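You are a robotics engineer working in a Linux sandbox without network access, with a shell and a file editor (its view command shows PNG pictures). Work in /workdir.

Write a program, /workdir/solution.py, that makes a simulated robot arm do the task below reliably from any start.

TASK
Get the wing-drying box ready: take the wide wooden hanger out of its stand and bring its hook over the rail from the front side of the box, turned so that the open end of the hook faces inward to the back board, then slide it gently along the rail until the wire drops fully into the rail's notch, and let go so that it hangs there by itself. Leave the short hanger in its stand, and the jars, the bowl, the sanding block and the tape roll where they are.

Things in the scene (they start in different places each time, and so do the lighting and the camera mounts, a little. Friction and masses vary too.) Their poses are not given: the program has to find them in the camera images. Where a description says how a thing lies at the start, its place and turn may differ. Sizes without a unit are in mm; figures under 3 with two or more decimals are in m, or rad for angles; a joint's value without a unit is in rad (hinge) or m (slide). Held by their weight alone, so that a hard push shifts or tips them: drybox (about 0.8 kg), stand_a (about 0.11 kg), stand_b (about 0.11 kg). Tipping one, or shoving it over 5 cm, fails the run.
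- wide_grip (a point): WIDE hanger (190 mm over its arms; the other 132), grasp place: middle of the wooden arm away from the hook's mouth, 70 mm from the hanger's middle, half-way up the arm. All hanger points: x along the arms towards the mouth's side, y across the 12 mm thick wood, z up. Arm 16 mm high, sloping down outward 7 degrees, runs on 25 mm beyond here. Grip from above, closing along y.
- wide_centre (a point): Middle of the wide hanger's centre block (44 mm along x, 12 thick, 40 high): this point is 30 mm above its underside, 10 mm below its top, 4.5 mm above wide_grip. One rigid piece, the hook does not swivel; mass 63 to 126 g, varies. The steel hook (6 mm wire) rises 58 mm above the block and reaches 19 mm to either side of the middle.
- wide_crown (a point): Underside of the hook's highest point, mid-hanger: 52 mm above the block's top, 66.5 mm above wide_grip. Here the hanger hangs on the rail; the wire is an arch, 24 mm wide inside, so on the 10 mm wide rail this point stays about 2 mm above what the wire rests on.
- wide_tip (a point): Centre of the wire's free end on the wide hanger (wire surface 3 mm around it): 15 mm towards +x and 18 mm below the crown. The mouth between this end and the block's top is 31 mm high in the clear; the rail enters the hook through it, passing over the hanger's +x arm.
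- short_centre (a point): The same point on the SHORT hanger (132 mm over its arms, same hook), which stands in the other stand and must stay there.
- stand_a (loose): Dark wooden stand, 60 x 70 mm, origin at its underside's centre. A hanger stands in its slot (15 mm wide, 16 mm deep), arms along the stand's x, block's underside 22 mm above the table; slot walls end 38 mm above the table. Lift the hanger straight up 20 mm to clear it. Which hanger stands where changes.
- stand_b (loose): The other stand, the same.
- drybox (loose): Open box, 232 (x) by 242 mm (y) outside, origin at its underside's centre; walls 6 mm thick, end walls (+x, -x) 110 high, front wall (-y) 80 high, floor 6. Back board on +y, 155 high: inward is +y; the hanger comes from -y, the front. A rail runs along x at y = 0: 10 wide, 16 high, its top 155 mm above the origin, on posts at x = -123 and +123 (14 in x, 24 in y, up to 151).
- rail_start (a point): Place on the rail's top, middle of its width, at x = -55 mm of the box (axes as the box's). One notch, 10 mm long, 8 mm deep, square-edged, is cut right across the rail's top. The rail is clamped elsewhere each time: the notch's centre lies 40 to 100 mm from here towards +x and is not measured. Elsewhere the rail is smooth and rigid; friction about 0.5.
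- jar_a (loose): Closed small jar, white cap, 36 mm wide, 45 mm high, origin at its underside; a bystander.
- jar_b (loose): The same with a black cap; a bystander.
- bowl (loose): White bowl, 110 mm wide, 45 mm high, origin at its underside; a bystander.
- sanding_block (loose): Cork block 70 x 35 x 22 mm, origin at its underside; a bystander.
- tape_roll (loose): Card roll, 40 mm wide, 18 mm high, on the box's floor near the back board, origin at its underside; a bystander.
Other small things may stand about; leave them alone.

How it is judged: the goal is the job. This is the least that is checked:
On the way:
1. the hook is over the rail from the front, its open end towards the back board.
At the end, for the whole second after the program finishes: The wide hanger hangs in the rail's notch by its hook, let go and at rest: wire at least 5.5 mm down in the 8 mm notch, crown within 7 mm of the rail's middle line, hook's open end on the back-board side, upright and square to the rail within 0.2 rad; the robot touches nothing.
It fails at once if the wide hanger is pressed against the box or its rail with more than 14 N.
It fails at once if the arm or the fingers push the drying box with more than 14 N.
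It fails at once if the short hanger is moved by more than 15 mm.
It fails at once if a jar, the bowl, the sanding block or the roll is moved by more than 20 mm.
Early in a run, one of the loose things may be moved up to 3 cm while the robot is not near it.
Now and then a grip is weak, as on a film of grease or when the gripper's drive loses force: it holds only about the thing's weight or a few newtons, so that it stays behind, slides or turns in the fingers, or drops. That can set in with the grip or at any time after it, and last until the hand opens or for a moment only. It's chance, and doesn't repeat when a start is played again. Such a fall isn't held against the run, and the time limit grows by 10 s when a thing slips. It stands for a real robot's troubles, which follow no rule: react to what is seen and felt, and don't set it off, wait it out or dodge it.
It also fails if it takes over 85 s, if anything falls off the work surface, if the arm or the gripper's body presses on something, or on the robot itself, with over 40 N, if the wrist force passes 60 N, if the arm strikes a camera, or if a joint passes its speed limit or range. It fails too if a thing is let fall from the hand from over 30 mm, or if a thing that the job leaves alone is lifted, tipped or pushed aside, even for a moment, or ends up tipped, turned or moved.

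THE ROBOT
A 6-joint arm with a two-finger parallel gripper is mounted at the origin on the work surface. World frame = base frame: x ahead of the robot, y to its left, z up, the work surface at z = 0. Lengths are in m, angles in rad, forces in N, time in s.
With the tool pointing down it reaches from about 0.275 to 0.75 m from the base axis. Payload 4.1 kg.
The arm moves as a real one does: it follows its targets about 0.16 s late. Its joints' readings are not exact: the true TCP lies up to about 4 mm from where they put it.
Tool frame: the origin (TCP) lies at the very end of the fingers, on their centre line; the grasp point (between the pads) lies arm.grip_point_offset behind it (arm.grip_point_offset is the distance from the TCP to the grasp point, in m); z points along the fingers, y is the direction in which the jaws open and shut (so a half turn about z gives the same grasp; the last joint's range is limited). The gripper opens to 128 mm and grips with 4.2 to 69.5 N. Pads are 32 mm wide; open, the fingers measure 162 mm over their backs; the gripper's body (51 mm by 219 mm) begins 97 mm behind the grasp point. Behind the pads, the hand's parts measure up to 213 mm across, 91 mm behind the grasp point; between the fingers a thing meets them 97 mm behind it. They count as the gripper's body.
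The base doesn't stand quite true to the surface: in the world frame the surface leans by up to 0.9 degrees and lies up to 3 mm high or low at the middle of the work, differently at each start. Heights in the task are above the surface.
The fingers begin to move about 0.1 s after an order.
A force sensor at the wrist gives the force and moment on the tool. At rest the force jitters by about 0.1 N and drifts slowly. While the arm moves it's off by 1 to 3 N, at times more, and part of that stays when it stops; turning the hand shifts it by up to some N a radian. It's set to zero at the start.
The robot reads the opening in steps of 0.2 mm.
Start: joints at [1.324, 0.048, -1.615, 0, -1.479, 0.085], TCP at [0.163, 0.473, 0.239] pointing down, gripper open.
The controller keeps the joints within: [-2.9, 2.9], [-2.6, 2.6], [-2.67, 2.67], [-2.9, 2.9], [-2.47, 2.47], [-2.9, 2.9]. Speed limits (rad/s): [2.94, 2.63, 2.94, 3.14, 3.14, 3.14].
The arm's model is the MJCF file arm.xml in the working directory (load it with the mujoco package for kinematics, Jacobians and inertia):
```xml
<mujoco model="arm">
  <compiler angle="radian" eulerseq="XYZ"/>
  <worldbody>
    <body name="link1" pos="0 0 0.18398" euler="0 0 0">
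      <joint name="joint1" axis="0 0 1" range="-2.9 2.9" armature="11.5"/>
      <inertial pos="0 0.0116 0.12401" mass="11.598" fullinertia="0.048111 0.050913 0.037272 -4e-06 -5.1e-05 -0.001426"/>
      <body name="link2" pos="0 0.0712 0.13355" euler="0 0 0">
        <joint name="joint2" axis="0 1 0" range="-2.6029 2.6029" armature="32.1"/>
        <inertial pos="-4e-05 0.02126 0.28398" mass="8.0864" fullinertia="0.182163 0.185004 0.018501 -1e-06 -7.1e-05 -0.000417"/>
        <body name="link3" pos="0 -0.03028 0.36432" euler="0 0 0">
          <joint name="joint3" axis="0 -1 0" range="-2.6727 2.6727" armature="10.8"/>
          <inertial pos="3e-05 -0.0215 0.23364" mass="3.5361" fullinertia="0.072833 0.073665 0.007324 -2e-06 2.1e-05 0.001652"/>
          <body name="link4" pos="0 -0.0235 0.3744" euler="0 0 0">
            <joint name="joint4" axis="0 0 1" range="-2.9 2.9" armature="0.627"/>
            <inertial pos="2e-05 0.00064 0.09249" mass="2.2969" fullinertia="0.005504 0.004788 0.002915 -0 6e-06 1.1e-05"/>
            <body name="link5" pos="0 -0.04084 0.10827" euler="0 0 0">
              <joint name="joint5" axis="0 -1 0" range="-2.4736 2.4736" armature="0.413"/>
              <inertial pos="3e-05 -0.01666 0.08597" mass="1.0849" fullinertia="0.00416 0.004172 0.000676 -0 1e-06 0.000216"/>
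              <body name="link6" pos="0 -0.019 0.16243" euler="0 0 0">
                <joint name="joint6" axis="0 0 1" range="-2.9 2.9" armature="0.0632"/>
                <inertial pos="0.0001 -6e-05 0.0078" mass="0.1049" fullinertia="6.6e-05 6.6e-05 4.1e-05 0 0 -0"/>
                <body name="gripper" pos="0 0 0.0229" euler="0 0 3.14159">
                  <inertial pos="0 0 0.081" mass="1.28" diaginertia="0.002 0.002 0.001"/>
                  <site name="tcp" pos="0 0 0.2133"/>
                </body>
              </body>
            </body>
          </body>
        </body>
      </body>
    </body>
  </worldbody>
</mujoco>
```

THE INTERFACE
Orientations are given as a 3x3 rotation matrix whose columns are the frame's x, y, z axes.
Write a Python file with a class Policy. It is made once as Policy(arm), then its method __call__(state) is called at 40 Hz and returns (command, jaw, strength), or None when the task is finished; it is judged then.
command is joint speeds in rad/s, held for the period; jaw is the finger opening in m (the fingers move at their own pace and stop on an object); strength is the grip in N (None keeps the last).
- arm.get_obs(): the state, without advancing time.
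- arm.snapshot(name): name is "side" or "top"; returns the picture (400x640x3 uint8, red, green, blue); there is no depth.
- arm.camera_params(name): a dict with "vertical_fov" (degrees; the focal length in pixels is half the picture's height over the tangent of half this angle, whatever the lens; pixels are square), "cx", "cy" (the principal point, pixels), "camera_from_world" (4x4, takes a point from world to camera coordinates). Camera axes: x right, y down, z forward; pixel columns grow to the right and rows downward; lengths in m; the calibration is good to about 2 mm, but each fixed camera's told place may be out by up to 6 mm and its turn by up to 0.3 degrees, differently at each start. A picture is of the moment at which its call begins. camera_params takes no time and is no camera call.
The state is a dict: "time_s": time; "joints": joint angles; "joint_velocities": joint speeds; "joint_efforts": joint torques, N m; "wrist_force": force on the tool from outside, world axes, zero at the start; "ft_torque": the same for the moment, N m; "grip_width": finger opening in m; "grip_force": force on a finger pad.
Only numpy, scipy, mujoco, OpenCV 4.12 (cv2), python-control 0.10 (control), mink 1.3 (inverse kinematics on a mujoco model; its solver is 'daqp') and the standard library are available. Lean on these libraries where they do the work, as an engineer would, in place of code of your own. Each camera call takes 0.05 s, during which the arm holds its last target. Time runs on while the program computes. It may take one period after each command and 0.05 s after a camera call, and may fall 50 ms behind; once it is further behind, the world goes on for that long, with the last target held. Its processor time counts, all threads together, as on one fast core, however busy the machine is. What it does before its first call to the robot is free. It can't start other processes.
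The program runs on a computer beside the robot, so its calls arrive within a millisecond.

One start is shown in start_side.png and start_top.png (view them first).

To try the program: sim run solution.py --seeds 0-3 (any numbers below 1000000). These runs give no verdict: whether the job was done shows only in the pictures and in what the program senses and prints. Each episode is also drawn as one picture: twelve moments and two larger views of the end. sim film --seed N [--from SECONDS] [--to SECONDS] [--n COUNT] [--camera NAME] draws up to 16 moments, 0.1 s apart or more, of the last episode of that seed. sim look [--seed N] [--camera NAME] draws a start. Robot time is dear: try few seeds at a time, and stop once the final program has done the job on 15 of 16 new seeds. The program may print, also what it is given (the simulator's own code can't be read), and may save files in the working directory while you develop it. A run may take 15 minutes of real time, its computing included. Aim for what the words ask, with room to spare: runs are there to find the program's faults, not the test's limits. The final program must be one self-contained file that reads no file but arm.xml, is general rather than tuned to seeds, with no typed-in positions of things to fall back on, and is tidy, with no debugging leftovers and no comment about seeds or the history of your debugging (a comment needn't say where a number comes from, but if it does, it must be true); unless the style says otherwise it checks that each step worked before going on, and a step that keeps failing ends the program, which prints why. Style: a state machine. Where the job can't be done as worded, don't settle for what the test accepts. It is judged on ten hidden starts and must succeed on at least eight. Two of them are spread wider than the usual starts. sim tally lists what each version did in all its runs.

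View /workdir/start_side.png

View /workdir/start_top.png

```bash
cd /workdir; ls -la; cat arm.xml | head -5; sim --help; nproc; python -c "import sys; print(sys.version)"
```

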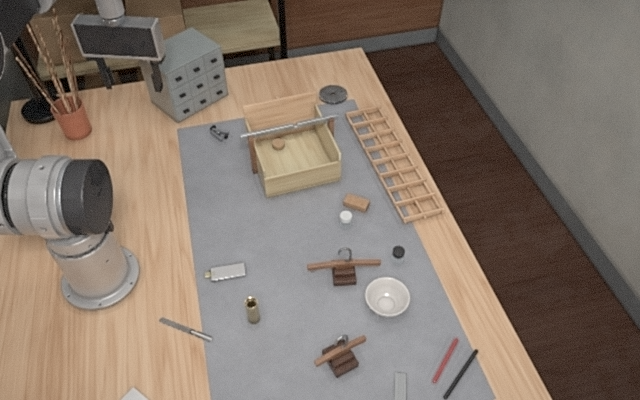

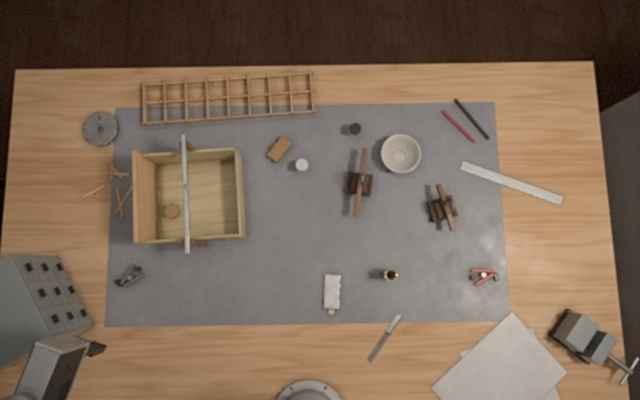

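```text
total 708
drwxr-xr-x  3 agent agent   4096 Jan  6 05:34 .
drwxr-xr-x 23 root  root    4096 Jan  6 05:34 ..
-rw-r--r--  1 agent agent   2093 Jan  1  1970 arm.xml
drwxr-xr-x  2 agent agent   4096 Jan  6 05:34 pics
-rw-r--r--  1 agent agent 388006 Jan  1  1970 start_side.png
-rw-r--r--  1 agent agent 315792 Jan  1  1970 start_top.png
<mujoco model="arm">
  <compiler angle="radian" eulerseq="XYZ"/>
  <worldbody>
    <body name="link1" pos="0 0 0.18398" euler="0 0 0">
      <joint name="joint1" axis="0 0 1" range="-2.9 2.9" armature="11.5"/>
usage: sim [-h] {run,look,film,tally} ...

positional arguments:
  {run,look,film,tally}

options:
  -h, --help            show this help message and exit
4
3.13.15 (main, Aug  5 2026, 12:25:43) [GCC 15.3.0]
```

```bash
cd /workdir; for c in run look film tally; do sim $c --help; done; ls pics; cat arm.xml | tail -22; python -c "import matplotlib; print('mpl')"; pip list 2>/dev/null
```

```text
usage: sim run [-h] [--seeds SEEDS] [--film] program

positional arguments:
  program

options:
  -h, --help     show this help message and exit
  --seeds SEEDS
  --film
usage: sim look [-h] [--seed SEED] [--camera CAMERA]

options:
  -h, --help       show this help message and exit
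  --seed SEED
  --camera CAMERA
usage: sim film [-h] [--seed SEED] [--from START] [--to STOP] [--n N]
                [--camera CAMERA]

options:
  -h, --help       show this help message and exit
  --seed SEED
  --from START
  --to STOP
  --n N
  --camera CAMERA
usage: sim tally [-h] [program]

positional arguments:
  program

options:
  -h, --help  show this help message and exit
          <inertial pos="3e-05 -0.0215 0.23364" mass="3.5361" fullinertia="0.072833 0.073665 0.007324 -2e-06 2.1e-05 0.001652"/>
          <body name="link4" pos="0 -0.0235 0.3744" euler="0 0 0">
            <joint name="joint4" axis="0 0 1" range="-2.9 2.9" armature="0.627"/>
            <inertial pos="2e-05 0.00064 0.09249" mass="2.2969" fullinertia="0.005504 0.004788 0.002915 -0 6e-06 1.1e-05"/>
            <body name="link5" pos="0 -0.04084 0.10827" euler="0 0 0">
              <joint name="joint5" axis="0 -1 0" range="-2.4736 2.4736" armature="0.413"/>
              <inertial pos="3e-05 -0.01666 0.08597" mass="1.0849" fullinertia="0.00416 0.004172 0.000676 -0 1e-06 0.000216"/>
              <body name="link6" pos="0 -0.019 0.16243" euler="0 0 0">
                <joint name="joint6" axis="0 0 1" range="-2.9 2.9" armature="0.0632"/>
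                <inertial pos="0.0001 -6e-05 0.0078" mass="0.1049" fullinertia="6.6e-05 6.6e-05 4.1e-05 0 0 -0"/>
                <body name="gripper" pos="0 0 0.0229" euler="0 0 3.14159">
                  <inertial pos="0 0 0.081" mass="1.28" diaginertia="0.002 0.002 0.001"/>
                  <site name="tcp" pos="0 0 0.2133"/>
                </body>
              </body>
            </body>
          </body>
        </body>
      </body>
    </body>
  </worldbody>
</mujoco>mpl
```

```bash
cd /workdir; mkdir -p data dev; cat > dev/cap.py <<'E'
import numpy as np, pickle, os, time
class Policy:
    def __init__(s, arm):
        s.arm=arm
    def __call__(s, st):
        a=s.arm
        d={'st':st,'gpo':a.grip_point_offset}
        for n in('side','top'):
            d[n]=[a.snapshot(n) for _ in range(4)]
            d[n+'_p']=a.camera_params(n)
        k=len([f for f in os.listdir('data') if f.startswith('cap')])
        pickle.dump(d,open(f'data/cap{k:02d}.pkl','wb'))
        print(k,st,d['gpo'],d['side_p'],d['top_p'], [x for x in dir(a) if x[0]!='_'])
        return None
E
time sim run dev/cap.py --seeds 0-1; ls data pics
```

```text
seed 0: ran (1.7 s)
  peaks (forces smoothed over 0.04 s; joint_speed as a share of its limit): {'wrist_N': 0.03, 'joint_speed': 0.0}
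  printed:
    0 {'time_s': 0.0, 'joints': array([ 1.32389708e+00,  4.85769961e-02, -1.61559907e+00,  8.23114833e-05,
           -1.47893899e+00,  8.48917549e-02]), 'joint_velocities': array([ 9.96559737e-04, -5.93606338e-04, -2.00596181e-03, -6.69259776e-04,
           -1.37716837e-03, -3.61584766e-05]), 'joint_efforts': array([-1.62729182e-03, -3.31444976e+01,  3.01892810e+01, -1.40488535e+00,
           -8.99198075e-03,  6.73975315e-03]), 'wrist_force': array([0., 0., 0.]), 'ft_torque': array([-4.90049063e-05, -6.89514688e-04,  4.17094606e-04]), 'grip_force': 0.0, 'grip_width': 0.128384} 0.0115 {'vertical_fov': 40.37517713957523, 'cx': 311.4668949421034, 'cy': 204.65540139495477, 'camera_from_world': array([[ 0.97667428, -0.21471375,  0.00231604, -0.55489584],
           [-0.16080486, -0.73852029, -0.65477445,  0.14453108],
           [ 0.14229952,  0.63912893, -0.75582078,  1.42241467],
           [ 0.        ,  0.        ,  0.        ,  1.        ]])} {'vertical_fov': 47.532879897801, 'cx': 317.7580030416378, 'cy': 197.98633454206353, 'camera_from_world': array([[-0.00732802, -0.99995259, -0.00641206, -0.02570902],
           [-0.99085353,  0.00812506, -0.13469692,  0.57255782],
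           [ 0.13474263,  0.00536635, -0.9908661 ,  1.18058626],
           [ 0.        ,  0.        ,  0.        ,  1.        ]])} ['IKError', 'camera_params', 'get_obs', 'grip_point_offset', 'snapshot']
seed 1: ran (1.7 s)
  peaks (forces smoothed over 0.04 s; joint_speed as a share of its limit): {'wrist_N': 0.02, 'joint_speed': 0.0}
  printed:
    1 {'time_s': 0.0, 'joints': array([ 1.32390820e+00,  4.81911580e-02, -1.61560793e+00,  8.32795560e-05,
           -1.47894356e+00,  8.49019342e-02]), 'joint_velocities': array([-0.00049461,  0.00031893, -0.00165113, -0.00021233,  0.00158757,
            0.00150419]), 'joint_efforts': array([-4.14432555e-01, -3.67449657e+01,  3.02863157e+01, -1.44782254e+00,
            6.39737740e-02,  1.57473369e-02]), 'wrist_force': array([0., 0., 0.]), 'ft_torque': array([0.00799187, 0.0053276 , 0.00301142]), 'grip_force': 0.0, 'grip_width': 0.128384} 0.0115 {'vertical_fov': 40.37517713957523, 'cx': 311.4668949421034, 'cy': 204.65540139495477, 'camera_from_world': array([[ 0.9699125 , -0.24152944, -0.03054963, -0.54557208],
           [-0.20492461, -0.74221311, -0.63806395,  0.17317827],
           [ 0.13143689,  0.62512657, -0.7693771 ,  1.42876357],
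           [ 0.        ,  0.        ,  0.        ,  1.        ]])} {'vertical_fov': 47.532879897801, 'cx': 317.7580030416378, 'cy': 197.98633454206353, 'camera_from_world': array([[-2.00281173e-02, -9.99796197e-01, -2.53754195e-03,
            -3.32332538e-03],
           [-9.91097153e-01,  2.01878681e-02, -1.31601228e-01,
             5.69384851e-01],
           [ 1.31625634e-01, -1.20774228e-04, -9.91299489e-01,
             1.20256619e+00],
           [ 0.00000000e+00,  0.00000000e+00,  0.00000000e+00,
             1.00000000e+00]])} ['IKError', 'camera_params', 'get_obs', 'grip_point_offset', 'snapshot']
2 run
data:
cap00.pkl
cap01.pkl

pics:

real	0m3.192s
user	0m0.021s
sys	0m0.004s
```

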